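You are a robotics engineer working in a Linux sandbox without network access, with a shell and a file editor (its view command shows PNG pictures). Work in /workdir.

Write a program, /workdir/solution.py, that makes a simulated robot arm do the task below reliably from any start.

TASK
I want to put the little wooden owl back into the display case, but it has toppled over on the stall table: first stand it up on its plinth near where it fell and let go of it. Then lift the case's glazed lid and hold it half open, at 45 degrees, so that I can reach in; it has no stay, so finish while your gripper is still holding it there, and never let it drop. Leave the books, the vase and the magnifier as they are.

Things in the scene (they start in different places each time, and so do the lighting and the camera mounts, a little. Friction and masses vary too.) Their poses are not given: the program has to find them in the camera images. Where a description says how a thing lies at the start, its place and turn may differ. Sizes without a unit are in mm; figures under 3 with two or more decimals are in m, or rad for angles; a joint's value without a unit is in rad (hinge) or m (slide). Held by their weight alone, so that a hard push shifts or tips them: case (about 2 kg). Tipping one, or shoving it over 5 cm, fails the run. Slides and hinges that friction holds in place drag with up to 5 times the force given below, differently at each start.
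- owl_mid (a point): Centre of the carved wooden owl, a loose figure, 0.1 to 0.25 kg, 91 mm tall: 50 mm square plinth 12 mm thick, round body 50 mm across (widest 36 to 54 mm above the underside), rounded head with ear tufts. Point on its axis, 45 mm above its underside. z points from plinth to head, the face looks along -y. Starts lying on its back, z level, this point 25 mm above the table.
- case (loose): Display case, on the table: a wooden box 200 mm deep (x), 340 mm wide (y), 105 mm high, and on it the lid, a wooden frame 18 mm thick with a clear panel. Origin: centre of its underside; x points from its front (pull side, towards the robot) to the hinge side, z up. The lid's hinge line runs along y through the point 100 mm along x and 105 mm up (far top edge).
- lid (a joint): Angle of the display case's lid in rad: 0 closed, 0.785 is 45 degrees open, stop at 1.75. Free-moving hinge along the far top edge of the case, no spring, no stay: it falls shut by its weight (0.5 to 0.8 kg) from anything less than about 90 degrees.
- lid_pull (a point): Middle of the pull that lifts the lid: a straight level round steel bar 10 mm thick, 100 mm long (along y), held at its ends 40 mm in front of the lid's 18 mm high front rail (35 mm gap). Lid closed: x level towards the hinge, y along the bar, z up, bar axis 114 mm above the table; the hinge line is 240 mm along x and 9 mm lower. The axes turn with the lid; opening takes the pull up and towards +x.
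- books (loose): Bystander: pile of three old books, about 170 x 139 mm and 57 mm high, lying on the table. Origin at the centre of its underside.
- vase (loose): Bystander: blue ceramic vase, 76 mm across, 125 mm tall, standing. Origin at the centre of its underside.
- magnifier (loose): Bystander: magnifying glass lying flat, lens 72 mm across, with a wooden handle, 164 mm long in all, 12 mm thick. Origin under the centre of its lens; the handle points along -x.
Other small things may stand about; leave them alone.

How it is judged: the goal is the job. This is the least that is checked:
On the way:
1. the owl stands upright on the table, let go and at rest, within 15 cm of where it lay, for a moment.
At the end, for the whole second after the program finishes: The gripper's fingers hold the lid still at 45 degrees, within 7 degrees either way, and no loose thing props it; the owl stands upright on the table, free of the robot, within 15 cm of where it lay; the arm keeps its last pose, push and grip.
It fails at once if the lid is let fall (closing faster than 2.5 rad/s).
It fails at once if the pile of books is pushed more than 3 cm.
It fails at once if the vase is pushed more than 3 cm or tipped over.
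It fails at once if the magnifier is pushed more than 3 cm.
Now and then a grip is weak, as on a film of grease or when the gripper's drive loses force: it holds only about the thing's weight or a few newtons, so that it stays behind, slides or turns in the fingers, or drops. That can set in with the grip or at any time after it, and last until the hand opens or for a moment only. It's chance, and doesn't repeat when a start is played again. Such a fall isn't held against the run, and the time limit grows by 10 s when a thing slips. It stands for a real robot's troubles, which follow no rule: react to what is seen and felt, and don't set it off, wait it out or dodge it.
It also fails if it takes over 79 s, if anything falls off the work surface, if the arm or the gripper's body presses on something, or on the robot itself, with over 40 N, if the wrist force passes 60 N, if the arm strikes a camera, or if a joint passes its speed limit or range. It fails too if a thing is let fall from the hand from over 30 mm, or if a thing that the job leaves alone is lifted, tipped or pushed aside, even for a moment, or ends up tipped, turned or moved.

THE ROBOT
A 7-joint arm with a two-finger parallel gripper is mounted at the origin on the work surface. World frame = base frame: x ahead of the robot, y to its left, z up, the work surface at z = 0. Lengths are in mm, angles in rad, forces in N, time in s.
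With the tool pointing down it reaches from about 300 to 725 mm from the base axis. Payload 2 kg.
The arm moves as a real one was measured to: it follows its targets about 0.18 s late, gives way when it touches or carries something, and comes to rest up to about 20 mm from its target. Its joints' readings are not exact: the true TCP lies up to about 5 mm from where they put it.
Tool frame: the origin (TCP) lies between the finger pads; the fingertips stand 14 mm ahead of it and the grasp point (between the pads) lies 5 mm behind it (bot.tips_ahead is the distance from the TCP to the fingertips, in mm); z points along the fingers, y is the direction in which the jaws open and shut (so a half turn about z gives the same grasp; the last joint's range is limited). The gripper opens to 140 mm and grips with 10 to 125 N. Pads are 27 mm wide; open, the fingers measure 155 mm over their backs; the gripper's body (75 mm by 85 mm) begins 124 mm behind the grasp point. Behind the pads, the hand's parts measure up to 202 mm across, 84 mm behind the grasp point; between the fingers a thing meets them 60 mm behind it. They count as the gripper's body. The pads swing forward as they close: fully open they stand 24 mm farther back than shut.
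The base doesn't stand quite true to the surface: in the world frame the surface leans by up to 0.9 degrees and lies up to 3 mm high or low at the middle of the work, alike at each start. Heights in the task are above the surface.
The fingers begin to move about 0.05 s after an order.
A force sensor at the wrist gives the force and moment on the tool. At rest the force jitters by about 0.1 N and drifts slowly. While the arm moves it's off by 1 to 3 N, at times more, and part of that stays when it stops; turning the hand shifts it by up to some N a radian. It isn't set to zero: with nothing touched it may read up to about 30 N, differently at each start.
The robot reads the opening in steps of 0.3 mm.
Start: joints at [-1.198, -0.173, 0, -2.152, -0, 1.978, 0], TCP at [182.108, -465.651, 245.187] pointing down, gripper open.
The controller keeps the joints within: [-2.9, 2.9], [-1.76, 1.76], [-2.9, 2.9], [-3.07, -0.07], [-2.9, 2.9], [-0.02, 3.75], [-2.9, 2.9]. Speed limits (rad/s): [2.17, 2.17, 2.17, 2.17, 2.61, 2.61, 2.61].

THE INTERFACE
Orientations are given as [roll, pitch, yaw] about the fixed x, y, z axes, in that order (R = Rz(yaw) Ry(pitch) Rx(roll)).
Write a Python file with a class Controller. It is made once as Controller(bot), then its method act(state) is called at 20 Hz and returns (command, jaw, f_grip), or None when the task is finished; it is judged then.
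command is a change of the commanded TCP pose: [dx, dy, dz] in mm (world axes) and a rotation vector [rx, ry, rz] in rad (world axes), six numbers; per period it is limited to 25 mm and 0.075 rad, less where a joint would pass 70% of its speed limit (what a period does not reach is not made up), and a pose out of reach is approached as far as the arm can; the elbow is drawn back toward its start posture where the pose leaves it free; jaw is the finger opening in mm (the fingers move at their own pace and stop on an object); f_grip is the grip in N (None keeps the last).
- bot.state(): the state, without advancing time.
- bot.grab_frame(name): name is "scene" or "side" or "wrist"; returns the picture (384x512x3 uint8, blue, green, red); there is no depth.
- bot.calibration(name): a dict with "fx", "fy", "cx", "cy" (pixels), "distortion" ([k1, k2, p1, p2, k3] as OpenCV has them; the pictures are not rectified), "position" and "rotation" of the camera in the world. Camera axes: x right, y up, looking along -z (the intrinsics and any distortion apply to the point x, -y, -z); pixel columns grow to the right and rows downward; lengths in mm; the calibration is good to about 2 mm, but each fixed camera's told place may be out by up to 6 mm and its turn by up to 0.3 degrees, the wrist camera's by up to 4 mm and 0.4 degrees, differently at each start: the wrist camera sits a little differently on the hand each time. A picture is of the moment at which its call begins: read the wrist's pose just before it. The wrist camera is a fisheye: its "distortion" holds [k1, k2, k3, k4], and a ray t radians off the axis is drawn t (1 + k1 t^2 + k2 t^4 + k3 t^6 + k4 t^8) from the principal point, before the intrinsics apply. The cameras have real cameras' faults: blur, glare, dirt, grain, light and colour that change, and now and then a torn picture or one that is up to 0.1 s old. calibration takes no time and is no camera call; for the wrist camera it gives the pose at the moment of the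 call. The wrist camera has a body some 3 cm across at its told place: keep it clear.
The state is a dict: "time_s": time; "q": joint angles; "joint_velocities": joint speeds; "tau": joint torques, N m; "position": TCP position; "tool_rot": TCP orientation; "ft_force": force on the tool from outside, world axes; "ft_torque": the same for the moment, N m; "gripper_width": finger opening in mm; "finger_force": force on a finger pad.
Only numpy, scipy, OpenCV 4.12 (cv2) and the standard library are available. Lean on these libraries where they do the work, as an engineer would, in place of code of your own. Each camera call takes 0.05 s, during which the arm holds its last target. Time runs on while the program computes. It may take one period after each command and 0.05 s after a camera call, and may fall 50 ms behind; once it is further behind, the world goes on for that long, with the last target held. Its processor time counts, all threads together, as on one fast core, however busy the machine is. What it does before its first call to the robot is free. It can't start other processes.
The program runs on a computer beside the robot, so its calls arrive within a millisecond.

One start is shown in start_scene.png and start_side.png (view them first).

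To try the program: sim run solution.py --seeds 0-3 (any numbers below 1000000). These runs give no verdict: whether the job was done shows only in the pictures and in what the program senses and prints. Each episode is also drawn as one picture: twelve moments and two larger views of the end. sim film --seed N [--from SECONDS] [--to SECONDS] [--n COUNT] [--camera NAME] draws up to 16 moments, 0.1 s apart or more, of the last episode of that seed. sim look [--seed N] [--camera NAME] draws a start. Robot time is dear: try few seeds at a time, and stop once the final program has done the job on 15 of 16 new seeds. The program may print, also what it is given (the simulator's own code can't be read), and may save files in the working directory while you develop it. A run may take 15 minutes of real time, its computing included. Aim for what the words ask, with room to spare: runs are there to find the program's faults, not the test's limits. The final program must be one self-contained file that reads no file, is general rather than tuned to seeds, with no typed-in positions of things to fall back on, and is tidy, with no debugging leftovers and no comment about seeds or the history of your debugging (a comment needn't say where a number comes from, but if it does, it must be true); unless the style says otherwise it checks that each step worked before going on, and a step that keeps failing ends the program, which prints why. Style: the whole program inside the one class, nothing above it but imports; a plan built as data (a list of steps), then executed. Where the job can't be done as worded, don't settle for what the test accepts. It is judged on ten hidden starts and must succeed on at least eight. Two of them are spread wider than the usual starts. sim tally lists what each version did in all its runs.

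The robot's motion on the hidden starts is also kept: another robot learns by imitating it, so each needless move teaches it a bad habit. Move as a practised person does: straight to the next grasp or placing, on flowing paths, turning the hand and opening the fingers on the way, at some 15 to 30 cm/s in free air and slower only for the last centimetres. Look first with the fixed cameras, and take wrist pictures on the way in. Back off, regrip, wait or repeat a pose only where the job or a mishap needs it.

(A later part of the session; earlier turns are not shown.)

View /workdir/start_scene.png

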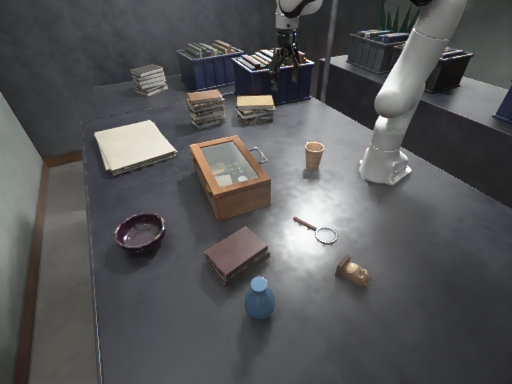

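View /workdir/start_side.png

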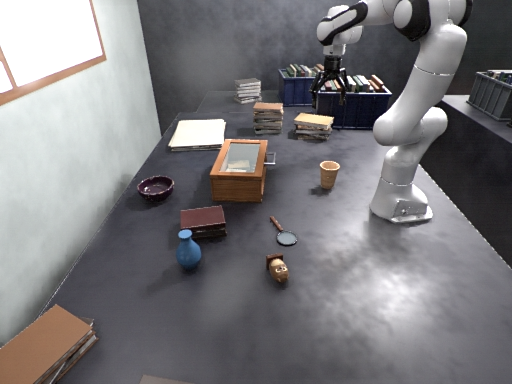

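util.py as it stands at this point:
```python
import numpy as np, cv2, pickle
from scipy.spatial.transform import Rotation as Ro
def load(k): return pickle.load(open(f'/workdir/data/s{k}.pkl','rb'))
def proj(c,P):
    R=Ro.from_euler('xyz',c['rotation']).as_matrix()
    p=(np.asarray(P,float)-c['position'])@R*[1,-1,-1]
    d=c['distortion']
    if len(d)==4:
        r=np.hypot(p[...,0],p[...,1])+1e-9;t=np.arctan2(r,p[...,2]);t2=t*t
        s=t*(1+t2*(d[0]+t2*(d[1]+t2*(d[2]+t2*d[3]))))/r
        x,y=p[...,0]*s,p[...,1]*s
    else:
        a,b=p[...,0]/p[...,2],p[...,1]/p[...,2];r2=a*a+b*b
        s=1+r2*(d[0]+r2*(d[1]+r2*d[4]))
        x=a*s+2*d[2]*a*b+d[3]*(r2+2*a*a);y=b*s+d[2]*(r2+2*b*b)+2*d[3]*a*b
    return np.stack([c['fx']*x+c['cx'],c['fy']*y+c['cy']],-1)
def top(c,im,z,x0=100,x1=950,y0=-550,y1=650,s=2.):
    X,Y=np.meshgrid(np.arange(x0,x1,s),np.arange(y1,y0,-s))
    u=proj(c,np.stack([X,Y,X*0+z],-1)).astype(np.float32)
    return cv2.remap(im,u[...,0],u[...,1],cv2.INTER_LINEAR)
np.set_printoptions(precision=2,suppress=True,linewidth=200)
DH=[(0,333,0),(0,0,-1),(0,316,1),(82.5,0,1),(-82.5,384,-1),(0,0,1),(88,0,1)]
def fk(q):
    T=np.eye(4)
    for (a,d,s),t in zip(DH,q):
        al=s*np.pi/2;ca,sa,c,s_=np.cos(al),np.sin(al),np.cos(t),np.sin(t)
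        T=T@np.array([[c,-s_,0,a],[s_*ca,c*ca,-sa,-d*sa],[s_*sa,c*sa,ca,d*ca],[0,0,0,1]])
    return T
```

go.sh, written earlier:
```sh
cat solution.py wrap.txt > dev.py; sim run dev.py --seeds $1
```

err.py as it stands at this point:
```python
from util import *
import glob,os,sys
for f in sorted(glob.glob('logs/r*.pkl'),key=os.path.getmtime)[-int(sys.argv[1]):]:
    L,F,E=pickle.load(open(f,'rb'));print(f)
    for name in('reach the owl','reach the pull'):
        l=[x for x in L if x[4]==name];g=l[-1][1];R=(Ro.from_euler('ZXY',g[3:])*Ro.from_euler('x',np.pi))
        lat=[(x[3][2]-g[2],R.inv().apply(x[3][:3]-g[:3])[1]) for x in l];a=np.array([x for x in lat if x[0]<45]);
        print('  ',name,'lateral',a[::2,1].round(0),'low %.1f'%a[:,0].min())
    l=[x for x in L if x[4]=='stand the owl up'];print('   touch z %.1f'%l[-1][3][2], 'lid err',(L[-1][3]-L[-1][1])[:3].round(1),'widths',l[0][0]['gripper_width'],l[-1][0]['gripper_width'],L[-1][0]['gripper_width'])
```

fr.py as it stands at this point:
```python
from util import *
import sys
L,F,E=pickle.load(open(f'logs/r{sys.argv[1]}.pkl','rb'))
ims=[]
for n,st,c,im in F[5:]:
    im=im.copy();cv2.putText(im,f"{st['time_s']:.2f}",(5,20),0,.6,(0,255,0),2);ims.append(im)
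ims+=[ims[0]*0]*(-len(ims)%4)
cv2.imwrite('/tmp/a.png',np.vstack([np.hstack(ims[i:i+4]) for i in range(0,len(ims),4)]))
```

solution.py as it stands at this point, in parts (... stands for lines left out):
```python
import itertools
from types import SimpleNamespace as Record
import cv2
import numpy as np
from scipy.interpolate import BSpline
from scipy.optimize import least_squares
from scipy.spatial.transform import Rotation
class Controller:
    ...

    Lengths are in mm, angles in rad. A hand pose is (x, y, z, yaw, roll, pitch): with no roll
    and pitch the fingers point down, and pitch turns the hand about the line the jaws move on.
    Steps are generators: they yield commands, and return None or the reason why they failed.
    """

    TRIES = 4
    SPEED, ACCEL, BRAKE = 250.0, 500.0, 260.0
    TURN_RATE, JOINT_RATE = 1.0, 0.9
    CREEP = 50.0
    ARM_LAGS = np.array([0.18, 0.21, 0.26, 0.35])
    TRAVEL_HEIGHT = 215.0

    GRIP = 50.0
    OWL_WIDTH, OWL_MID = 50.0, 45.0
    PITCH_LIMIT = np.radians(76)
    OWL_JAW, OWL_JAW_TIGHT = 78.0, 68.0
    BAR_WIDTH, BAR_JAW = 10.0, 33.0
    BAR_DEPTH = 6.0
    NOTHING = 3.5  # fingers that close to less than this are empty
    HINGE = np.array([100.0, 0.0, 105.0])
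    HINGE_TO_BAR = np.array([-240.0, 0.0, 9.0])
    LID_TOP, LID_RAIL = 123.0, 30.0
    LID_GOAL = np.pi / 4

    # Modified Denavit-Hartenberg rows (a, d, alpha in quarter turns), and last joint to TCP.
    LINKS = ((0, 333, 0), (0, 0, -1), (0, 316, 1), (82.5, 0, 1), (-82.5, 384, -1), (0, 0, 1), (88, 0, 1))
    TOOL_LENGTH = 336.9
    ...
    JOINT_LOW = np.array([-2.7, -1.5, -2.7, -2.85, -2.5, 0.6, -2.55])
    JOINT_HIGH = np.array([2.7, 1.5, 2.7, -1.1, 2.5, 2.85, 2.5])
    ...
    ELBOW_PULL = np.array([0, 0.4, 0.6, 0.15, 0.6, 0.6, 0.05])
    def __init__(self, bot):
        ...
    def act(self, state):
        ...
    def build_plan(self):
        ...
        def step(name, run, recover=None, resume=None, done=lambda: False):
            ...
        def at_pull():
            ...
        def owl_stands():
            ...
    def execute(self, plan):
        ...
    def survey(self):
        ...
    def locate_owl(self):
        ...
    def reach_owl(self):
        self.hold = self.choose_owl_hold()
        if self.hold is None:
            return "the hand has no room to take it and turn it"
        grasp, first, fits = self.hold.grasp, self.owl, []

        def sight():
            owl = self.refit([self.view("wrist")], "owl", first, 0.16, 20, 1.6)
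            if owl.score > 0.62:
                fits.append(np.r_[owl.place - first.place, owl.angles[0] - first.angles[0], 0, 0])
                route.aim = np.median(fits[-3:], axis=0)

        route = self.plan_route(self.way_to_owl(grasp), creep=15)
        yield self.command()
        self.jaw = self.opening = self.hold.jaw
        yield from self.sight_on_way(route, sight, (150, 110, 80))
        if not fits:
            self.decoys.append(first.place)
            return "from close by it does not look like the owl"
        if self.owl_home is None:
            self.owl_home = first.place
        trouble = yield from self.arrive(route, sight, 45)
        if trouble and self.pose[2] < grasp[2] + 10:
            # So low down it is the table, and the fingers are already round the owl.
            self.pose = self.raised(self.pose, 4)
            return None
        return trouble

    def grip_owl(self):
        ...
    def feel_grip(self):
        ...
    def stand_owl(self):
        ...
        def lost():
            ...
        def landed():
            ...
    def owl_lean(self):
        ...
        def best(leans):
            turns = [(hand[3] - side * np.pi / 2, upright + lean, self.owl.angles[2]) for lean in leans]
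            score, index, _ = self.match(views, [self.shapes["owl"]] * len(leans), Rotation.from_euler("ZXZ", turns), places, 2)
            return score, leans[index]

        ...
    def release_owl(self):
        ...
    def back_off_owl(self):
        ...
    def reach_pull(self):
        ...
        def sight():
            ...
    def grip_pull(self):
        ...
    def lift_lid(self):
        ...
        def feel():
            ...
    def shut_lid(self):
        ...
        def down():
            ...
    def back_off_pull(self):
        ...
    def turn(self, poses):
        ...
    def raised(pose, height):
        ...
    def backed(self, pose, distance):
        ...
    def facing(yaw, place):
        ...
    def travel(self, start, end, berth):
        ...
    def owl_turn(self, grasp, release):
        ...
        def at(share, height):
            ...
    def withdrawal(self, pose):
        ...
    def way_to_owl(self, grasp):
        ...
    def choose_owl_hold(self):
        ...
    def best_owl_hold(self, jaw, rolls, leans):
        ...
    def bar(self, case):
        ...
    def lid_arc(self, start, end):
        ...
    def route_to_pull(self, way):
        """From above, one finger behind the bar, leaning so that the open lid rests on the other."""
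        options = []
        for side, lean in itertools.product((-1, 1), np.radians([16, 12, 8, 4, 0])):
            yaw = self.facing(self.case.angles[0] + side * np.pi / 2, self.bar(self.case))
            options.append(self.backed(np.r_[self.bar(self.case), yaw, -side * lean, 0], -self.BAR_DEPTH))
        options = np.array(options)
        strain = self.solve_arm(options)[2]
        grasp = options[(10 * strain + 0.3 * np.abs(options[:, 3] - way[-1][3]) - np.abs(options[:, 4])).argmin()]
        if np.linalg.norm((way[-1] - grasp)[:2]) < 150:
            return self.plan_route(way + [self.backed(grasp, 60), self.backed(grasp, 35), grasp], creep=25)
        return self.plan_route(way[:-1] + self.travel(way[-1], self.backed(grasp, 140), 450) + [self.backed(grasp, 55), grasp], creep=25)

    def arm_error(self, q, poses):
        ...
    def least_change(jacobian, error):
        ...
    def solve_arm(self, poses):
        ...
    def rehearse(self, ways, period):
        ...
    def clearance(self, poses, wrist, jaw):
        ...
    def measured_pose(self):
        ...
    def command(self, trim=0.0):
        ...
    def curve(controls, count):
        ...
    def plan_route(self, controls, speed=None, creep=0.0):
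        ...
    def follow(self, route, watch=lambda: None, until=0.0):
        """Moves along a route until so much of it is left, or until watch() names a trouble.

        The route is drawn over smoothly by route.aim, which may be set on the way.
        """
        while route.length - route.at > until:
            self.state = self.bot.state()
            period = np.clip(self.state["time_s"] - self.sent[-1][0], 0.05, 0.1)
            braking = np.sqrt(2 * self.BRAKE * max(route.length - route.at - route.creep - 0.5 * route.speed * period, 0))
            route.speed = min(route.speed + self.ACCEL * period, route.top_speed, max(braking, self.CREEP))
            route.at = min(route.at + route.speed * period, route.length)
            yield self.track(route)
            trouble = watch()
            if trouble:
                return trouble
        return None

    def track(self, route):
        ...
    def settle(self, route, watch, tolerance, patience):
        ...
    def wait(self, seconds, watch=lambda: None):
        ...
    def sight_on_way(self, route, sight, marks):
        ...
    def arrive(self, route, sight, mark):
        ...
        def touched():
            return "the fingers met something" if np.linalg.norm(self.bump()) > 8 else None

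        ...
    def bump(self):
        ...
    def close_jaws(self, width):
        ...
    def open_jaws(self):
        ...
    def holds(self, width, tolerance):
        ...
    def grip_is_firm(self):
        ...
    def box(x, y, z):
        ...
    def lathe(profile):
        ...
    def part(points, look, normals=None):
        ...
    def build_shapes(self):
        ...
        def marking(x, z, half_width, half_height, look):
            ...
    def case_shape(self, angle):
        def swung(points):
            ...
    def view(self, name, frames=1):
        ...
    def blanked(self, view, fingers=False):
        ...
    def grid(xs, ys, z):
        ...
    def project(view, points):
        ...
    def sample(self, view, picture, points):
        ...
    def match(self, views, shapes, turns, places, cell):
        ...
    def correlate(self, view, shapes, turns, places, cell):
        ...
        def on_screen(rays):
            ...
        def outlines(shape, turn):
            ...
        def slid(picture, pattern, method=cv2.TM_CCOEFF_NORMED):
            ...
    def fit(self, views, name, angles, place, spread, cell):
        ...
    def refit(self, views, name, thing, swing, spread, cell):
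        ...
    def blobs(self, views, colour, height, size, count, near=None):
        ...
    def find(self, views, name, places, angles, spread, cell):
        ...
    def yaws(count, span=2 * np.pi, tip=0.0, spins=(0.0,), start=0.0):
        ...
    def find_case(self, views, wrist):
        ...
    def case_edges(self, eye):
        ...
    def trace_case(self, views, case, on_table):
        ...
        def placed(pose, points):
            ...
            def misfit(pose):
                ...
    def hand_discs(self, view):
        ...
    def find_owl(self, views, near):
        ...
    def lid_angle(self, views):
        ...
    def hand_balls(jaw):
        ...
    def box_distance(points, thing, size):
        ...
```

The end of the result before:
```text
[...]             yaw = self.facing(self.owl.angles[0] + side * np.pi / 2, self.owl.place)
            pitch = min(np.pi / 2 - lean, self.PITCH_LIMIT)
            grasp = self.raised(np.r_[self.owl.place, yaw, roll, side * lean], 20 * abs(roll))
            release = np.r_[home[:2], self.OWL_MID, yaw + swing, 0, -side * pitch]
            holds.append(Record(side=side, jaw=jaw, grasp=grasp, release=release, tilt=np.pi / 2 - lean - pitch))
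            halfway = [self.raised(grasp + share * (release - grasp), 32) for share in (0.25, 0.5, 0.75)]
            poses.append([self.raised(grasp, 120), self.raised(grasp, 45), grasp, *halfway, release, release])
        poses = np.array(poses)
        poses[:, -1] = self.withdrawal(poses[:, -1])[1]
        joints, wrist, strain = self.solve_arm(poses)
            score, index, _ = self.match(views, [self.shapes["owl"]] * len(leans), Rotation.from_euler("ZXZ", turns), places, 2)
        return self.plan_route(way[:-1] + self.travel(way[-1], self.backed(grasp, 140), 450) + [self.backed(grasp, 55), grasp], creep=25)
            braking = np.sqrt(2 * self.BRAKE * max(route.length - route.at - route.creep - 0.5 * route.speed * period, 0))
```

```bash
cd /workdir; python3 - <<'E'
s=open('solution.py').read()
def r(a,b):
    global s
    assert a in s,a
    s=s.replace(a,b)
r('''            turns = [(hand[3] - side * np.pi / 2, upright + lean, self.owl.angles[2]) for lean in leans]
            score, index, _ = self.match(views, [self.shapes["owl"]] * len(leans), Rotation.from_euler("ZXZ", turns), places, 2)
''','''            angles = [(hand[3] - side * np.pi / 2, upright + lean, self.owl.angles[2]) for lean in leans]
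            turns = Rotation.from_euler("ZXZ", angles)
            score, index, _ = self.match(views, [self.shapes["owl"]] * len(leans), turns, places, 2)
''')
r('''        return self.plan_route(way[:-1] + self.travel(way[-1], self.backed(grasp, 140), 450) + [self.backed(grasp, 55), grasp], creep=25)
''','''        way = way[:-1] + self.travel(way[-1], self.backed(grasp, 140), 450)
        return self.plan_route(way + [self.backed(grasp, 55), grasp], creep=25)
''')
r('''            braking = np.sqrt(2 * self.BRAKE * max(route.length - route.at - route.creep - 0.5 * route.speed * period, 0))
''','''            runway = route.length - route.at - route.creep - 0.5 * route.speed * period
            braking = np.sqrt(2 * self.BRAKE * max(runway, 0))
''')
r('''        grasp, first, fits = self.hold.grasp, self.owl, []
''','''        grasp, first, fits = self.hold.grasp, self.owl, []
        sure = first.score > 0.7
''')
r("if owl.score > 0.62:","if owl.score > (0.5 if sure else 0.62):")
r("        if not fits:\n","        if not (sure or fits):\n")
r('''    SPEED, ACCEL, BRAKE = 250.0, 500.0, 260.0
    TURN_RATE, JOINT_RATE = 1.0, 0.9
    CREEP = 50.0
    ARM_LAGS''','''    SPEED, CREEP, ACCEL, BRAKE = 250.0, 50.0, 500.0, 260.0
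    TURN_RATE, JOINT_RATE = 1.0, 0.9
    # The arm is expected at the mean of its targets of these many seconds ago.
    ARM_LAGS''')
r('''    GRIP = 50.0
    OWL_WIDTH, OWL_MID = 50.0, 45.0
    PITCH_LIMIT = np.radians(76)
''','''    GRIP = 50.0
    PITCH_LIMIT = np.radians(76)
    OWL_WIDTH, OWL_MID = 50.0, 45.0
''')
r("    BAR_DEPTH = 6.0\n","    BAR_DEPTH = 6.0  # how far the TCP goes past the bar\n")
r("    HINGE = np","    # In the case's frame, with the lid shut.\n    HINGE = np")
open('solution.py','w').write(s)
E
cat > bmp.py <<'E'
from util import *
import glob
for f in sorted(glob.glob('logs/r*.pkl')):
    L,F,E=pickle.load(open(f,'rb'));t=np.array([l[0]['time_s'] for l in L]);Fo=np.array([l[0]['ft_force'] for l in L]);a=b=0;zs=[]
    for i in range(16,len(L)):
        w=np.arange(i-15,i+1);w=w[t[w]<t[i]-.3];B=Fo[i]-np.median(Fo[w],0);n=L[i][4]
        if n[:5] in('reach','grasp') and L[i][0]['finger_force']==0 and L[i][3][2]<(140 if 'owl' in n else 230) and abs(L[i][3][2]-L[i-3][3][2])>3: a=max(a,np.linalg.norm(B))
        if n[:5]=='stand' and L[i][1][2]<72 and abs(L[i][1][5]-L[i-3][1][5])<.03 and L[i][3][2]>52 and L[i][1][2]<L[i-1][1][2]: b=max(b,B[2])
    print(f[6:12],round(a,1),round(b,1),end=' | ')
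E
python3 bmp.py; (cat solution.py wrap.txt inj.txt | grep -v "n==2 and dt"; echo "T1=99") > dev_b.py; sim run dev_b.py --seeds 114 | grep -v "owl 1\|case \["; sh go.sh 115-118 | grep -v "owl 1\|case \["; python3 err.py 5
```

```text
858992 4.8 1.2 | 861755 5.2 0.8 | 864382 3.7 0.6 | 868704 4.4 1.5 | 877299 4.5 1.1 | 878655 4.0 1.3 | 882000 3.7 0.5 | 885144 6.4 1.1 | 885727 4.2 0.8 | 892578 3.8 1.2 | 893485 3.5 0 | 895234 4.4 1.1 | 896247 5.4 0.5 | 896944 5.3 0.8 | seed 114: ran (24.71 s, 0.91 s of it while the program computed)
  peaks (forces smoothed over 0.04 s; joint_speed as a share of its limit): {'wrist_N': 10.9, 'joint_speed': 0.43}
  printed:
    0.59 owl 2 [0.88 [360.5 390.5  25. ] [ 33. -90.   0.]]
    0.59 hold [-57.   0. -20.] [-57.   0.  70.] 28.74 78.00
    12.32 check [0.85 [366.6 397.   45. ] [32.2  0.   0. ]]
    12.32 check [0.66 [365.1 398.5  25. ] [347.2 -90.    0. ]]
    18.4 s: could not lift the lid: the grip has gone weak
    22.98 lid 46.00
    The owl stands and the lid is held half open.
    tag 884117 [(0.0, 'survey'), (0.1, 'find'), (0.6, 'reach'), (6.9, 'grip'), (7.2, 'hold'), (7.2, 'stand'), (11.0, 'let'), (12.3, 'reach'), (16.6, 'grip'), (16.9, 'hold'), (16.9, 'lift'), (20.5, 'grip'), (20.8, 'hold'), (20.8, 'lift')]
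seed 114 drawn, picture: /workdir/pics/film_67_114.png
1 run
seed 115: ran (18.02 s, 0.92 s of it while the program computed)
  peaks (forces smoothed over 0.04 s; joint_speed as a share of its limit): {'wrist_N': 8.14, 'joint_speed': 0.39}
  printed:
    0.59 owl 2 [0.84 [523.5 202.5  25. ] [ 14.5 -90.    0. ]]
    0.59 hold [-76.   0. -38.] [-76.   0.  52.] 31.40 78.00
    11.22 check [0.87 [525.7 209.6  45. ] [11.1  0.   0. ]]
    11.22 check [0.70 [524.2 209.6  25. ] [ 11.1 -90.    0. ]]
    16.27 lid 43.00
    The owl stands and the lid is held half open.
    tag 888889 [(0.0, 'survey'), (0.1, 'find'), (0.6, 'reach'), (6.1, 'grip'), (6.3, 'hold'), (6.3, 'stand'), (9.9, 'let'), (11.2, 'reach'), (14.1, 'grip'), (14.3, 'hold'), (14.3, 'lift')]
seed 116: ran (18.56 s, 0.91 s of it while the program computed)
  peaks (forces smoothed over 0.04 s; joint_speed as a share of its limit): {'wrist_N': 7.66, 'joint_speed': 0.38}
  printed:
    0.59 owl 2 [0.83 [506.5 322.5  25. ] [ 18.5 -90.    0. ]]
    0.59 hold [-72.   0. -38.] [-72.   0.  52.] 40.54 78.00
    11.62 check [0.81 [506.  332.6  45. ] [-0.2  0.   0. ]]
    11.62 check [0.67 [501.5 334.1  25. ] [331.9 -90.    0. ]]
    16.82 lid 44.50
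    The owl stands and the lid is held half open.
    tag 891883 [(0.0, 'survey'), (0.1, 'find'), (0.6, 'reach'), (6.5, 'grip'), (6.8, 'hold'), (6.8, 'stand'), (10.3, 'let'), (11.6, 'reach'), (14.5, 'grip'), (14.8, 'hold'), (14.8, 'lift')]
seed 117: ran (18.99 s, 0.94 s of it while the program computed)
  peaks (forces smoothed over 0.04 s; joint_speed as a share of its limit): {'wrist_N': 7.12, 'joint_speed': 0.4}
  printed:
    0.60 owl 2 [0.85 [435.5 325.5  25. ] [ 18.5 -90.    0. ]]
    0.60 hold [108.   0.  45.] [123.   0. -45.] 28.32 78.00
    11.99 check [0.87 [432.8 330.4  45. ] [29.3  0.   0. ]]
    11.99 check [0.65 [435.8 318.4  25. ] [209.3 -90.    0. ]]
    17.24 lid 43.00
    The owl stands and the lid is held half open.
    tag 879838 [(0.0, 'survey'), (0.1, 'find'), (0.6, 'reach'), (6.6, 'grip'), (6.9, 'hold'), (6.9, 'stand'), (10.6, 'let'), (12.0, 'reach'), (15.1, 'grip'), (15.3, 'hold'), (15.3, 'lift')]
seed 118: ran (18.81 s, 0.91 s of it while the program computed)
  peaks (forces smoothed over 0.04 s; joint_speed as a share of its limit): {'wrist_N': 9.77, 'joint_speed': 0.36}
  printed:
    0.61 owl 2 [0.79 [426.  346.5  25. ] [ 45. -90.   0.]]
    0.61 hold [-45.   0. -38.] [-75.   0.  52.] 28.25 78.00
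    12.07 check [0.83 [425.7 352.4  45. ] [-3.8  0.   0. ]]
    12.07 check [0.69 [422.7 350.9  25. ] [328.4 -90.    0. ]]
    17.07 lid 44.50
    The owl stands and the lid is held half open.
    tag 867241 [(0.0, 'survey'), (0.1, 'find'), (0.6, 'reach'), (6.6, 'grip'), (6.9, 'hold'), (6.9, 'stand'), (10.7, 'let'), (12.1, 'reach'), (15.0, 'grip'), (15.2, 'hold'), (15.2, 'lift')]
seed 115 drawn, picture: /workdir/pics/film_71_115.png
seed 116 drawn, picture: /workdir/pics/film_71_116.png
seed 117 drawn, picture: /workdir/pics/film_71_117.png
seed 118 drawn, picture: /workdir/pics/film_71_118.png
4 run
logs/r884117.pkl
   reach the owl lateral [-5. -6. -4. -2. -1. -1. -1.] low 5.0
   reach the pull lateral [ 2.  3.  3.  1. -0. -1. -2. -2. -1.] low 5.7
   touch z 37.2 lid err [-3.9  0.7  1.2] widths 47.144000000000005 47.144000000000005 7.384000000000001
logs/r879838.pkl
   reach the owl lateral [2. 2. 3. 4. 5. 4. 3.] low 7.4
   reach the pull lateral [-8. -8. -7. -4. -1.  0.  1.  2.] low 7.3
   touch z 40.6 lid err [-2.   2.1  1. ] widths 47.144000000000005 47.144000000000005 7.1000000000000005
logs/r888889.pkl
   reach the owl lateral [ 1.  1. -1. -3. -5. -5. -5. -4.] low 5.4
   reach the pull lateral [ 6.  6.  5.  3.  1.  0. -1. -2.] low 7.1
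   touch z 45.4 lid err [-3.8  0.6  1.1] widths 47.144000000000005 47.144000000000005 7.1000000000000005
logs/r867241.pkl
   reach the owl lateral [ 3.  1. -2. -4. -5. -5. -4.] low 4.9
   reach the pull lateral [10. 10.  8.  5.  1. -1. -2. -2.] low 7.3
   touch z 39.4 lid err [-1.7  0.7  2.5] widths 47.428000000000004 47.428000000000004 6.816000000000001
logs/r891883.pkl
   reach the owl lateral [-3. -5. -7. -7. -6. -4. -3.] low 6.6
   reach the pull lateral [ 5.  6.  5.  3.  1. -1. -3. -3.] low 7.4
   touch z 46.6 lid err [-3.6 -0.5  0.7] widths 47.144000000000005 47.144000000000005 6.816000000000001
```

```bash
cd /workdir; sed -i 's/\[self.backed(grasp, 55), grasp\], creep=25)/[self.backed(grasp, 55), grasp], creep=36)/; s/np.linalg.norm(self.bump()) > 8 /np.linalg.norm(self.bump()) > 9 /' solution.py; grep -n "debug\|seed" solution.py; sim run solution.py --seeds 2000-2007
```

```text
seed 2000: ran (18.57 s, 0.92 s of it while the program computed)
  peaks (forces smoothed over 0.04 s; joint_speed as a share of its limit): {'wrist_N': 8.07, 'joint_speed': 0.47}
  printed:
    The owl stands and the lid is held half open.
seed 2001: ran (21.16 s, 0.91 s of it while the program computed)
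  peaks (forces smoothed over 0.04 s; joint_speed as a share of its limit): {'wrist_N': 8.18, 'joint_speed': 0.52}
  printed:
    The owl stands and the lid is held half open.
seed 2002: ran (19.09 s, 0.94 s of it while the program computed)
  peaks (forces smoothed over 0.04 s; joint_speed as a share of its limit): {'wrist_N': 7.92, 'joint_speed': 0.39}
  printed:
    The owl stands and the lid is held half open.
seed 2003: ran (20.22 s, 1.27 s of it while the program computed)
  peaks (forces smoothed over 0.04 s; joint_speed as a share of its limit): {'wrist_N': 9.47, 'joint_speed': 0.42}
  printed:
    The owl stands and the lid is held half open.
seed 2004: ran (18.84 s, 0.89 s of it while the program computed)
  peaks (forces smoothed over 0.04 s; joint_speed as a share of its limit): {'wrist_N': 8.03, 'joint_speed': 0.41}
  printed:
    The owl stands and the lid is held half open.
seed 2005: ran (19.91 s, 0.96 s of it while the program computed)
  peaks (forces smoothed over 0.04 s; joint_speed as a share of its limit): {'wrist_N': 7.47, 'joint_speed': 0.45}
  printed:
    The owl stands and the lid is held half open.
seed 2006: ran (25.82 s, 1.93 s of it while the program computed)
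  peaks (forces smoothed over 0.04 s; joint_speed as a share of its limit): {'wrist_N': 7.55, 'joint_speed': 0.44}
  printed:
    7.8 s: could not stand the owl up: it slipped out of the fingers
    The owl stands and the lid is held half open.
seed 2007: ran (18.96 s, 0.91 s of it while the program computed)
  peaks (forces smoothed over 0.04 s; joint_speed as a share of its limit): {'wrist_N': 7.83, 'joint_speed': 0.48}
  printed:
    The owl stands and the lid is held half open.
seed 2000 drawn, picture: /workdir/pics/film_79_2000.png
seed 2001 drawn, picture: /workdir/pics/film_79_2001.png
seed 2002 drawn, picture: /workdir/pics/film_79_2002.png
seed 2003 drawn, picture: /workdir/pics/film_79_2003.png
seed 2004 drawn, picture: /workdir/pics/film_79_2004.png
seed 2005 drawn, picture: /workdir/pics/film_79_2005.png
seed 2006 drawn, picture: /workdir/pics/film_79_2006.png
seed 2007 drawn, picture: /workdir/pics/film_79_2007.png
8 run
```

```bash
cd /workdir; cat > sheet.py <<'E'
import cv2,numpy as np,glob,sys
rows=[]
for k in range(int(sys.argv[1]),int(sys.argv[2])+1):
    im=cv2.imread(sorted(glob.glob(f'pics/film_*_{k}.png'))[-1]);z=lambda a:cv2.resize(a[60:215,70:260],(330,270),interpolation=cv2.INTER_CUBIC)
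    a,b=z(im[:225,:300]),z(im[450:675,900:]);d=(cv2.absdiff(a,b).astype(int)*3).clip(0,255).astype(np.uint8)
    s=cv2.resize(im[770:1060,760:1040],(270,270));r=np.hstack([a,d,s]);cv2.putText(r,str(k),(5,265),0,.7,(0,255,0),2);rows.append(r)
cv2.imwrite('/tmp/a.png',np.vstack([np.hstack(rows[i:i+2]) for i in range(0,len(rows),2)]))
E
python3 sheet.py 2000 2007
```

View /tmp/a.png

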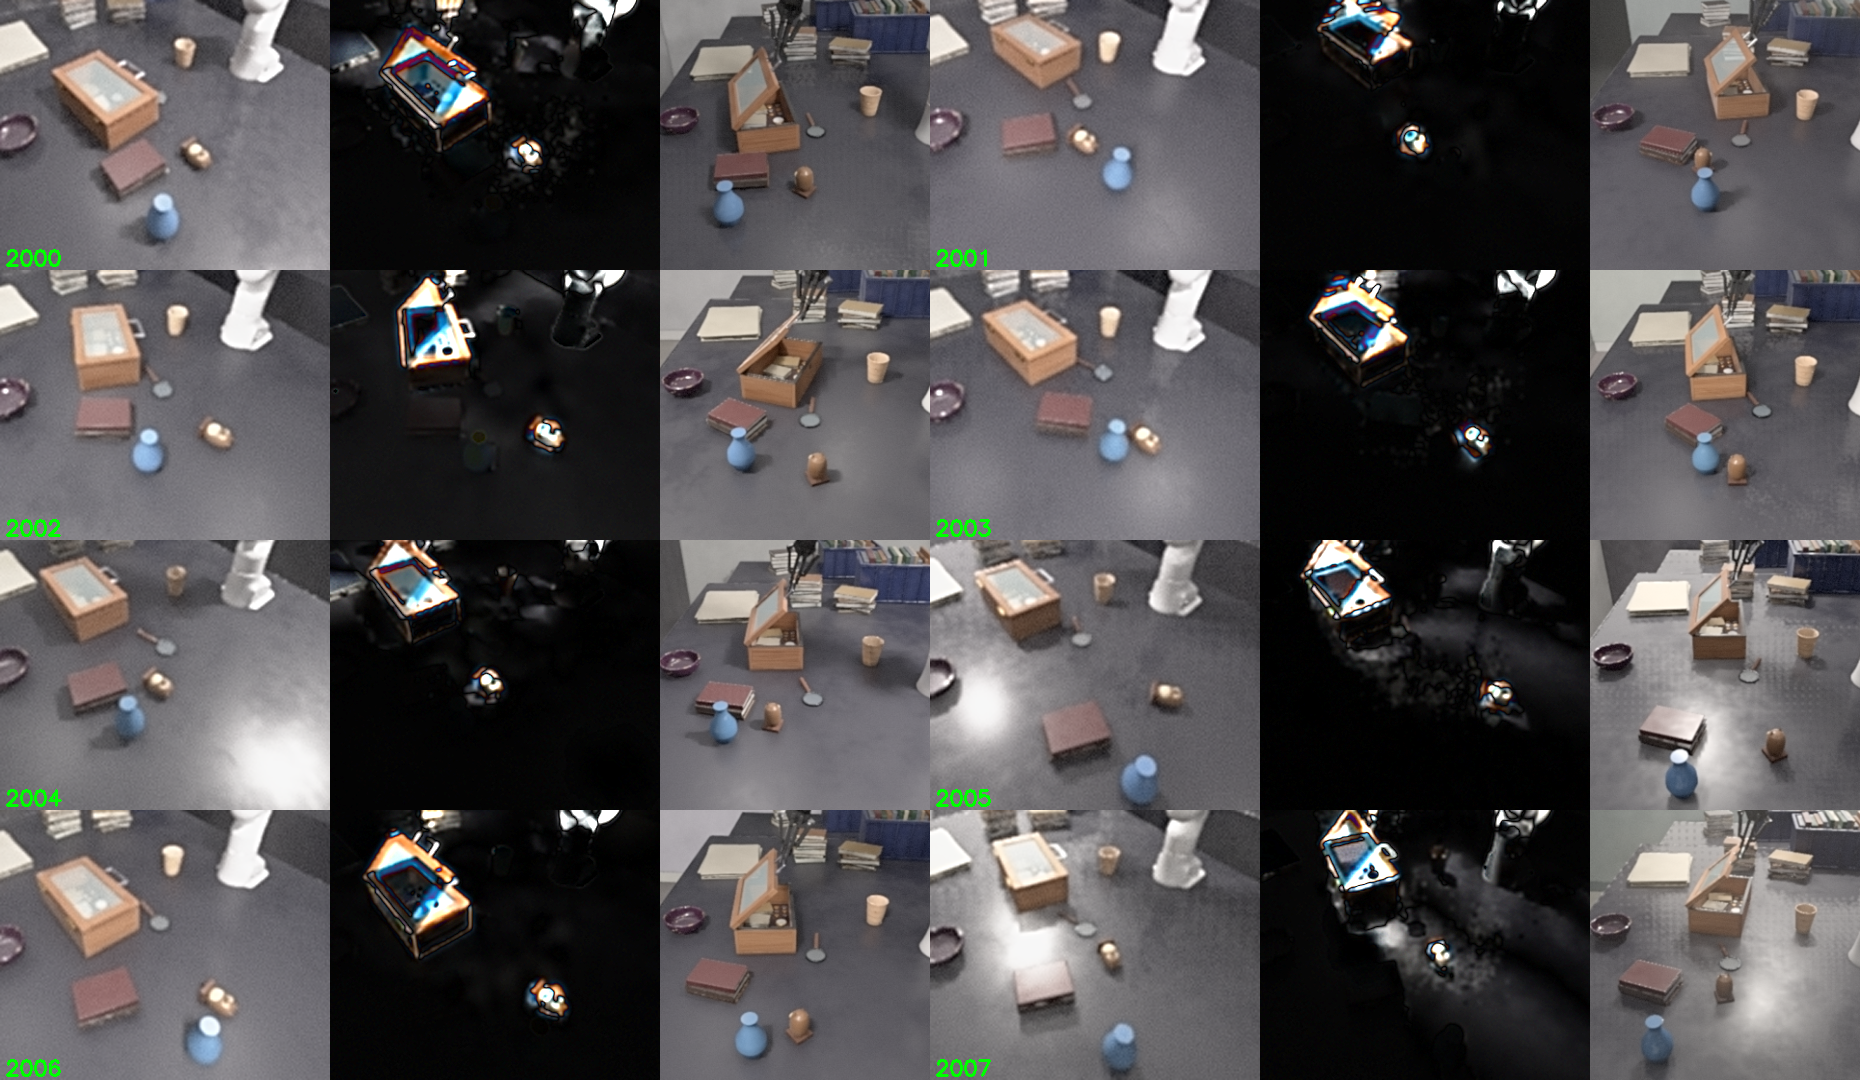

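```bash
cd /workdir; sim run solution.py --seeds 2008-2015 | grep -v drawn; python3 sheet.py 2008 2015
```

View /tmp/a.png

```text
seed 2008: ran (18.36 s, 0.96 s of it while the program computed)
  peaks (forces smoothed over 0.04 s; joint_speed as a share of its limit): {'wrist_N': 7.35, 'joint_speed': 0.4}
  printed:
    The owl stands and the lid is held half open.
seed 2009: ran (18.52 s, 0.92 s of it while the program computed)
  peaks (forces smoothed over 0.04 s; joint_speed as a share of its limit): {'wrist_N': 7.34, 'joint_speed': 0.37}
  printed:
    The owl stands and the lid is held half open.
seed 2010: ran (20.46 s, 1.31 s of it while the program computed)
  peaks (forces smoothed over 0.04 s; joint_speed as a share of its limit): {'wrist_N': 10.28, 'joint_speed': 0.49}
  printed:
    The owl stands and the lid is held half open.
seed 2011: ran (17.98 s, 0.93 s of it while the program computed)
  peaks (forces smoothed over 0.04 s; joint_speed as a share of its limit): {'wrist_N': 7.4, 'joint_speed': 0.39}
  printed:
    The owl stands and the lid is held half open.
seed 2012: ran (19.64 s, 0.89 s of it while the program computed)
  peaks (forces smoothed over 0.04 s; joint_speed as a share of its limit): {'wrist_N': 7.34, 'joint_speed': 0.42}
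  printed:
    The owl stands and the lid is held half open.
seed 2013: ran (19.96 s, 0.91 s of it while the program computed)
  peaks (forces smoothed over 0.04 s; joint_speed as a share of its limit): {'wrist_N': 6.66, 'joint_speed': 0.43}
  printed:
    The owl stands and the lid is held half open.
seed 2014: ran (18.71 s, 0.91 s of it while the program computed)
  peaks (forces smoothed over 0.04 s; joint_speed as a share of its limit): {'wrist_N': 6.88, 'joint_speed': 0.39}
  printed:
    The owl stands and the lid is held half open.
seed 2015: ran (19.7 s, 0.95 s of it while the program computed)
  peaks (forces smoothed over 0.04 s; joint_speed as a share of its limit): {'wrist_N': 8.27, 'joint_speed': 0.44}
  printed:
    The owl stands and the lid is held half open.
8 run
```

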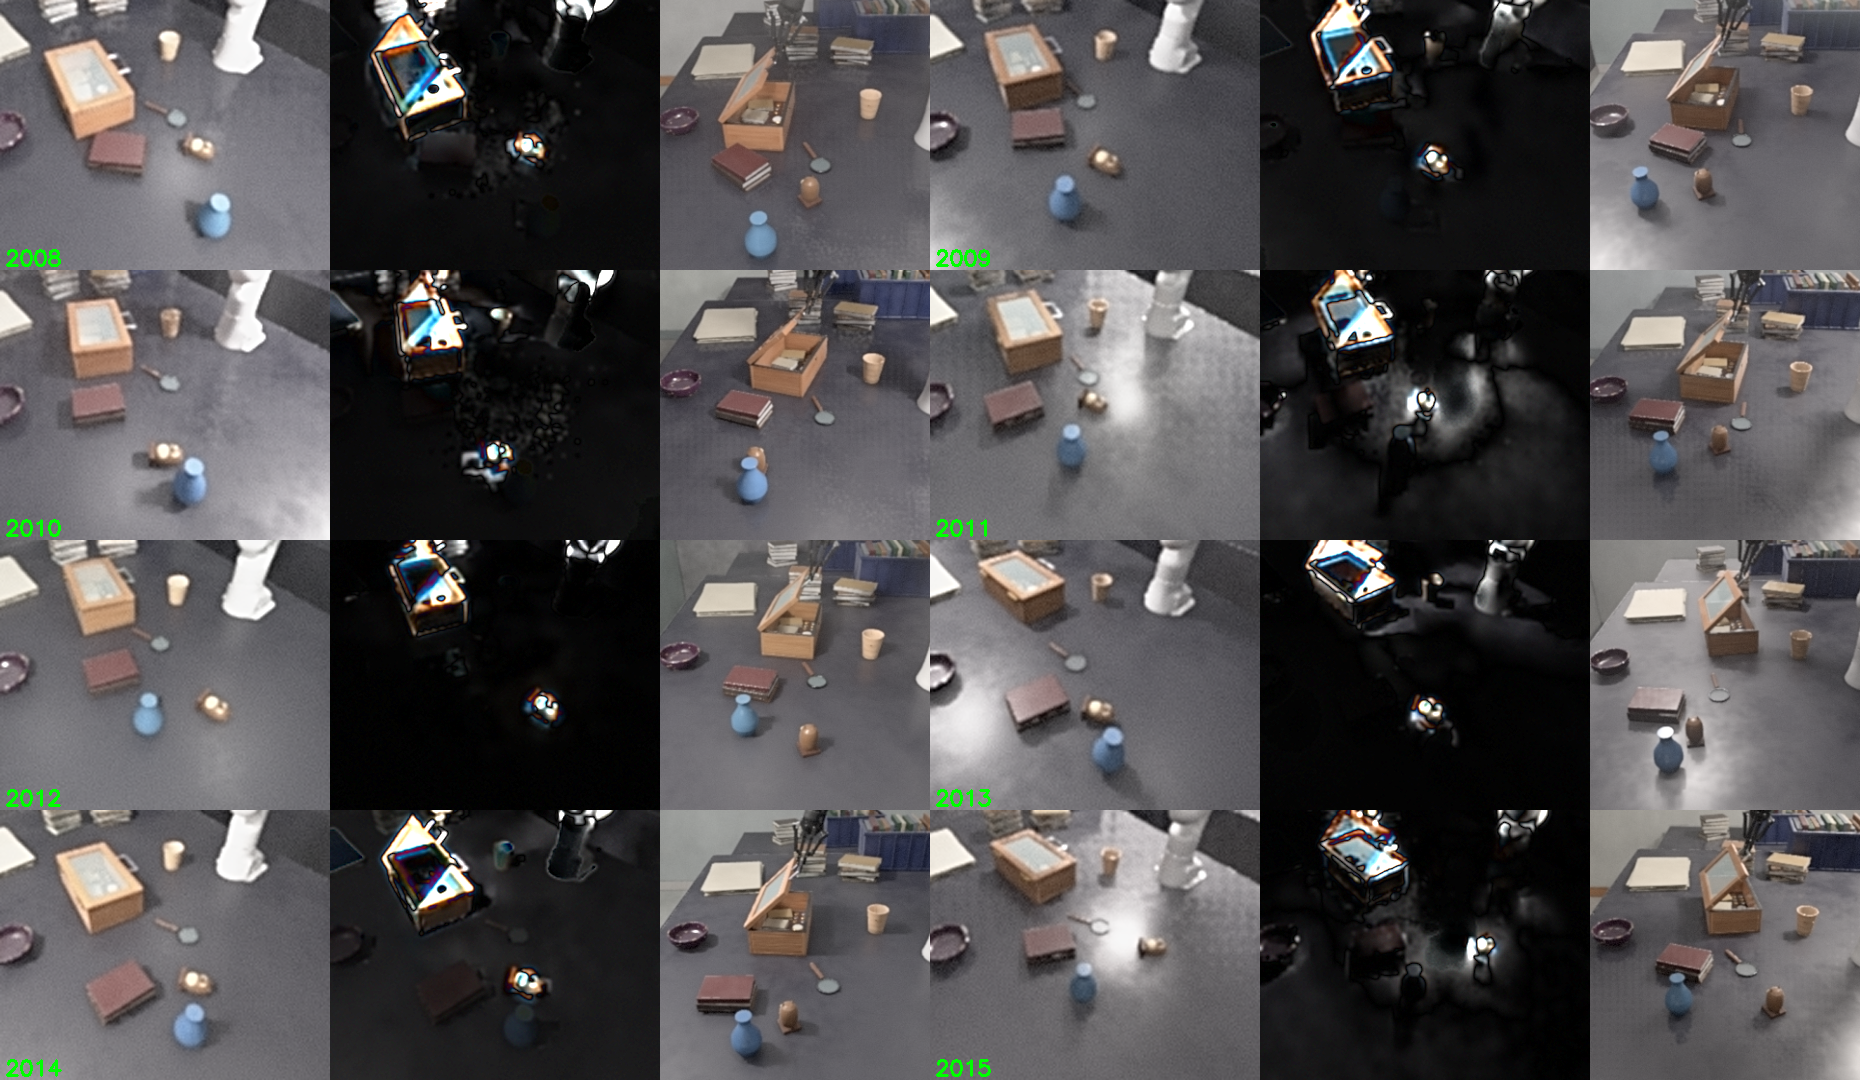

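```bash
cd /workdir; sim tally | tail -8; grep -n "#\|open(\|print" solution.py; wc -l solution.py; rm -f dev.py dev_a.py dev_b.py
```

```text
version 6, dev.py: 6 runs, on seeds 104-109; peak wrist force 8 N, highest fall 0 mm, largest shift of a thing to be left alone 0 mm
version 7, dev_a.py: 1 runs, on seeds 107; peak wrist force 7 N, highest fall 1 mm, largest shift of a thing to be left alone 3 mm
version 8, dev_b.py: 2 runs, on seeds 110-111; peak wrist force 9 N, highest fall 14 mm, largest shift of a thing to be left alone 0 mm
version 9, dev_a.py: 1 runs, on seeds 1; peak wrist force 27 N, highest fall 0 mm, largest shift of a thing to be left alone 0 mm
version 10, dev_b.py: 2 runs, on seeds 112-113; peak wrist force 32 N, highest fall 17 mm, largest shift of a thing to be left alone 0 mm
version 11, dev_b.py: 1 runs, on seeds 114; peak wrist force 11 N, highest fall 0 mm, largest shift of a thing to be left alone 0 mm
version 12, dev.py: 4 runs, on seeds 115-118; peak wrist force 10 N, highest fall 0 mm, largest shift of a thing to be left alone 0 mm
version 13, solution.py as it stands: 16 runs, on seeds 2000-2015; peak wrist force 10 N, highest fall 0 mm, largest shift of a thing to be left alone 0 mm
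22:    # The arm is expected at the mean of its targets of these many seconds ago.
31:    BAR_DEPTH = 6.0  # how far the TCP goes past the bar
32:    NOTHING = 3.5  # fingers that close to less than this are empty
33:    # In the case's frame, with the lid shut.
39:    # Modified Denavit-Hartenberg rows (a, d, alpha in quarter turns), and last joint to TCP.
42:    # The joint ranges, narrowed to keep off a straight elbow and a straight wrist.
45:    # The rate at which the controller draws each joint back to its start, where the pose allows.
70:    # ------------------------------------------------------------------ the plan
107:            print(f"{self.state['time_s']:.1f} s: could not {step.name}: {trouble}")
109:                print(f"Giving up after {self.TRIES} tries to {step.name}.")
114:        print("The owl stands and the lid is held half open.")
116:    # ------------------------------------------------------------------ steps
166:            # So low down it is the table, and the fingers are already round the owl.
200:            print(f"The owl has turned by {np.degrees(lean):.0f} degrees in the fingers.")
267:                # A stale picture misjudges the distance along the way in, so that counts for little.
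316:            # The pictures are no surer than the arm, so the lid is moved only part of the way.
347:    # ------------------------------------------------------------------ choosing motions
516:        # Further from the owl the hand keeps above whatever else may stand about.
521:    # ------------------------------------------------------------------ moving
649:    # ------------------------------------------------------------------ shapes
694:    # ------------------------------------------------------------------ seeing
764:            # The cameras disagree by a few mm, which must not decide between the turns.
877:        # The outline alone leaves a half turn open: the pull is on the robot's side.
968:    # ------------------------------------------------------------------ geometry
985 solution.py
```

```bash
cd /workdir; sim tally | head -6; grep -o "^    def [a-z_]*" solution.py | sort | uniq -d; for f in $(grep -o "^    def [a-z_]*" solution.py | awk '{print $2}'); do [ $(grep -c "self\.$f\b" solution.py) = 0 ] && echo unused $f; done; for c in $(grep -o "self\.[A-Z_]\{4,\}" solution.py | sort -u); do :; done; sed -n 521,650p solution.py
```

```text
versions 1-1: 12 runs
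version 2, probe2.py: 1 runs, on seeds 1; peak wrist force 6 N, highest fall 0 mm, largest shift of a thing to be left alone 0 mm
version 3, probe.py: 36 runs, on seeds 12-47; peak wrist force 0 N, highest fall 0 mm, largest shift of a thing to be left alone 0 mm
version 4, dev.py: 1 runs, on seeds 1; peak wrist force 7 N, highest fall 0 mm, largest shift of a thing to be left alone 0 mm
version 5, dev.py: 4 runs, on seeds 100-103; peak wrist force 8 N, highest fall 1 mm, largest shift of a thing to be left alone 0 mm
version 6, dev.py: 6 runs, on seeds 104-109; peak wrist force 8 N, highest fall 0 mm, largest shift of a thing to be left alone 0 mm
unused __init__
unused act
    # ------------------------------------------------------------------ moving

    def measured_pose(self):
        turn = Rotation.from_euler("xyz", self.state["tool_rot"]) * Rotation.from_euler("x", np.pi)
        pose = np.r_[self.state["position"], turn.as_euler("ZXY")]
        pose[3] = self.pose[3] + (pose[3] - self.pose[3] + np.pi) % (2 * np.pi) - np.pi
        return pose

    def command(self, trim=0.0):
        """The order that takes the arm to self.pose. Trim is how fast its sag is learned and made up."""
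        now = self.state["time_s"]
        times, poses = map(np.array, zip(*self.sent[-12:]))
        expected = np.array([np.interp(now - self.ARM_LAGS, times, column).mean() for column in poses.T])
        limit = np.array([25, 25, 25, 0.08, 0.08, 0.08])
        self.sag += trim * (np.clip(expected - self.measured_pose(), -limit, limit) - self.sag)
        last = poses[-1]
        change = self.pose + self.sag - last
        change /= max(1, np.linalg.norm(change[:3]) / 24, np.linalg.norm(change[3:]) / 0.07)
        self.sent.append((now, last + change))
        spin = (self.turn(last + change) * self.turn(last).inv()).as_rotvec()
        return np.r_[change[:3], spin], self.jaw, self.GRIP

    @staticmethod
    def curve(controls, count):
        degree = min(2, len(controls) - 1)
        knots = np.r_[[0] * degree, np.linspace(0, 1, len(controls) - degree + 1), [1] * degree]
        return BSpline(knots, np.array(controls), degree)(np.linspace(0, 1, count))

    def plan_route(self, controls, speed=None, creep=0.0):
        """A smooth way by control poses, measured so that neither hand nor joints go too fast."""
        poses = self.curve(controls, 70)
        moves, joints = np.diff(poses, axis=0), self.solve_arm(poses)[0]
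        lengths = np.max([np.linalg.norm(moves[:, :3], axis=1),
                          np.linalg.norm(moves[:, 3:], axis=1) * self.SPEED / self.TURN_RATE,
                          np.abs(np.diff(joints, axis=0)).max(1) * self.SPEED / self.JOINT_RATE], 0)
        marks = np.r_[0, np.cumsum(lengths + 1e-6)]
        return Record(poses=poses, marks=marks, length=marks[-1], top_speed=speed or self.SPEED, creep=creep,
                      at=0.0, speed=0.0, aim=np.zeros(6), offset=np.zeros(6))

    def follow(self, route, watch=lambda: None, until=0.0):
        """Moves along a route until so much of it is left, or until watch() names a trouble.

        The route is drawn over smoothly by route.aim, which may be set on the way.
        """
        while route.length - route.at > until:
            self.state = self.bot.state()
            period = np.clip(self.state["time_s"] - self.sent[-1][0], 0.05, 0.1)
            runway = route.length - route.at - route.creep - 0.5 * route.speed * period
            braking = np.sqrt(2 * self.BRAKE * max(runway, 0))
            route.speed = min(route.speed + self.ACCEL * period, route.top_speed, max(braking, self.CREEP))
            route.at = min(route.at + route.speed * period, route.length)
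            yield self.track(route)
            trouble = watch()
            if trouble:
                return trouble
        return None

    def track(self, route):
        route.offset += 0.45 * (route.aim - route.offset)
        self.pose = np.array([np.interp(route.at, route.marks, column) for column in route.poses.T]) + route.offset
        return self.command(trim=0.3)

    def settle(self, route, watch, tolerance, patience):
        """Lets the lagging arm reach the end of a route."""
        for _ in range(round(patience * 20)):
            if np.linalg.norm(self.state["position"] - self.pose[:3]) < tolerance:
                break
            yield self.track(route)
            trouble = watch()
            if trouble:
                return trouble
        return None

    def wait(self, seconds, watch=lambda: None):
        for _ in range(round(seconds * 20)):
            yield self.command()
            trouble = watch()
            if trouble:
                return trouble
        return None

    def sight_on_way(self, route, sight, marks):
        """Follows a route, taking a sight when each of some lengths of it is left."""
        for mark in marks:
            yield from self.follow(route, until=mark)
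            sight()
            yield from self.follow(route, until=max(route.length - route.at - 1, 0))

    def arrive(self, route, sight, mark):
        """Follows a route to its end, with a last sight, and stops if the fingers touch anything."""
        def touched():
            return "the fingers met something" if np.linalg.norm(self.bump()) > 9 else None

        trouble = yield from self.follow(route, touched, until=mark)
        if not trouble:
            sight()
            trouble = (yield from self.follow(route, touched)) or (yield from self.settle(route, touched, 5.5, 0.7))
        if trouble:
            self.pose = np.r_[self.state["position"], self.pose[3:]]
        return trouble

    def bump(self):
        """The force that has come up on the hand in the last half second."""
        now = self.state["time_s"]
        before = [force for time, force in self.forces[-16:] if time < now - 0.3] or [self.forces[-1][1]]
        return self.state["ft_force"] - np.median(before, axis=0)

    def close_jaws(self, width):
        """Closes the fingers until they stop, which should be on something of that width."""
        self.jaw = 0.0
        yield from self.wait(0.1)
        for _ in range(20):
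            before = self.state["gripper_width"]
            yield self.command()
            if self.holds(before, 0.5):
                break
        return None if self.holds(width, 6) else f"the fingers closed to {self.state['gripper_width']:.0f} mm"

    def open_jaws(self):
        self.jaw = self.opening
        yield from self.wait(0.8, lambda: self.state["gripper_width"] > self.opening - 8)

    def holds(self, width, tolerance):
        return abs(self.state["gripper_width"] - width) < tolerance

    def grip_is_firm(self):
        return self.state["finger_force"] > 0.4 * self.GRIP

    # ------------------------------------------------------------------ shapes
```

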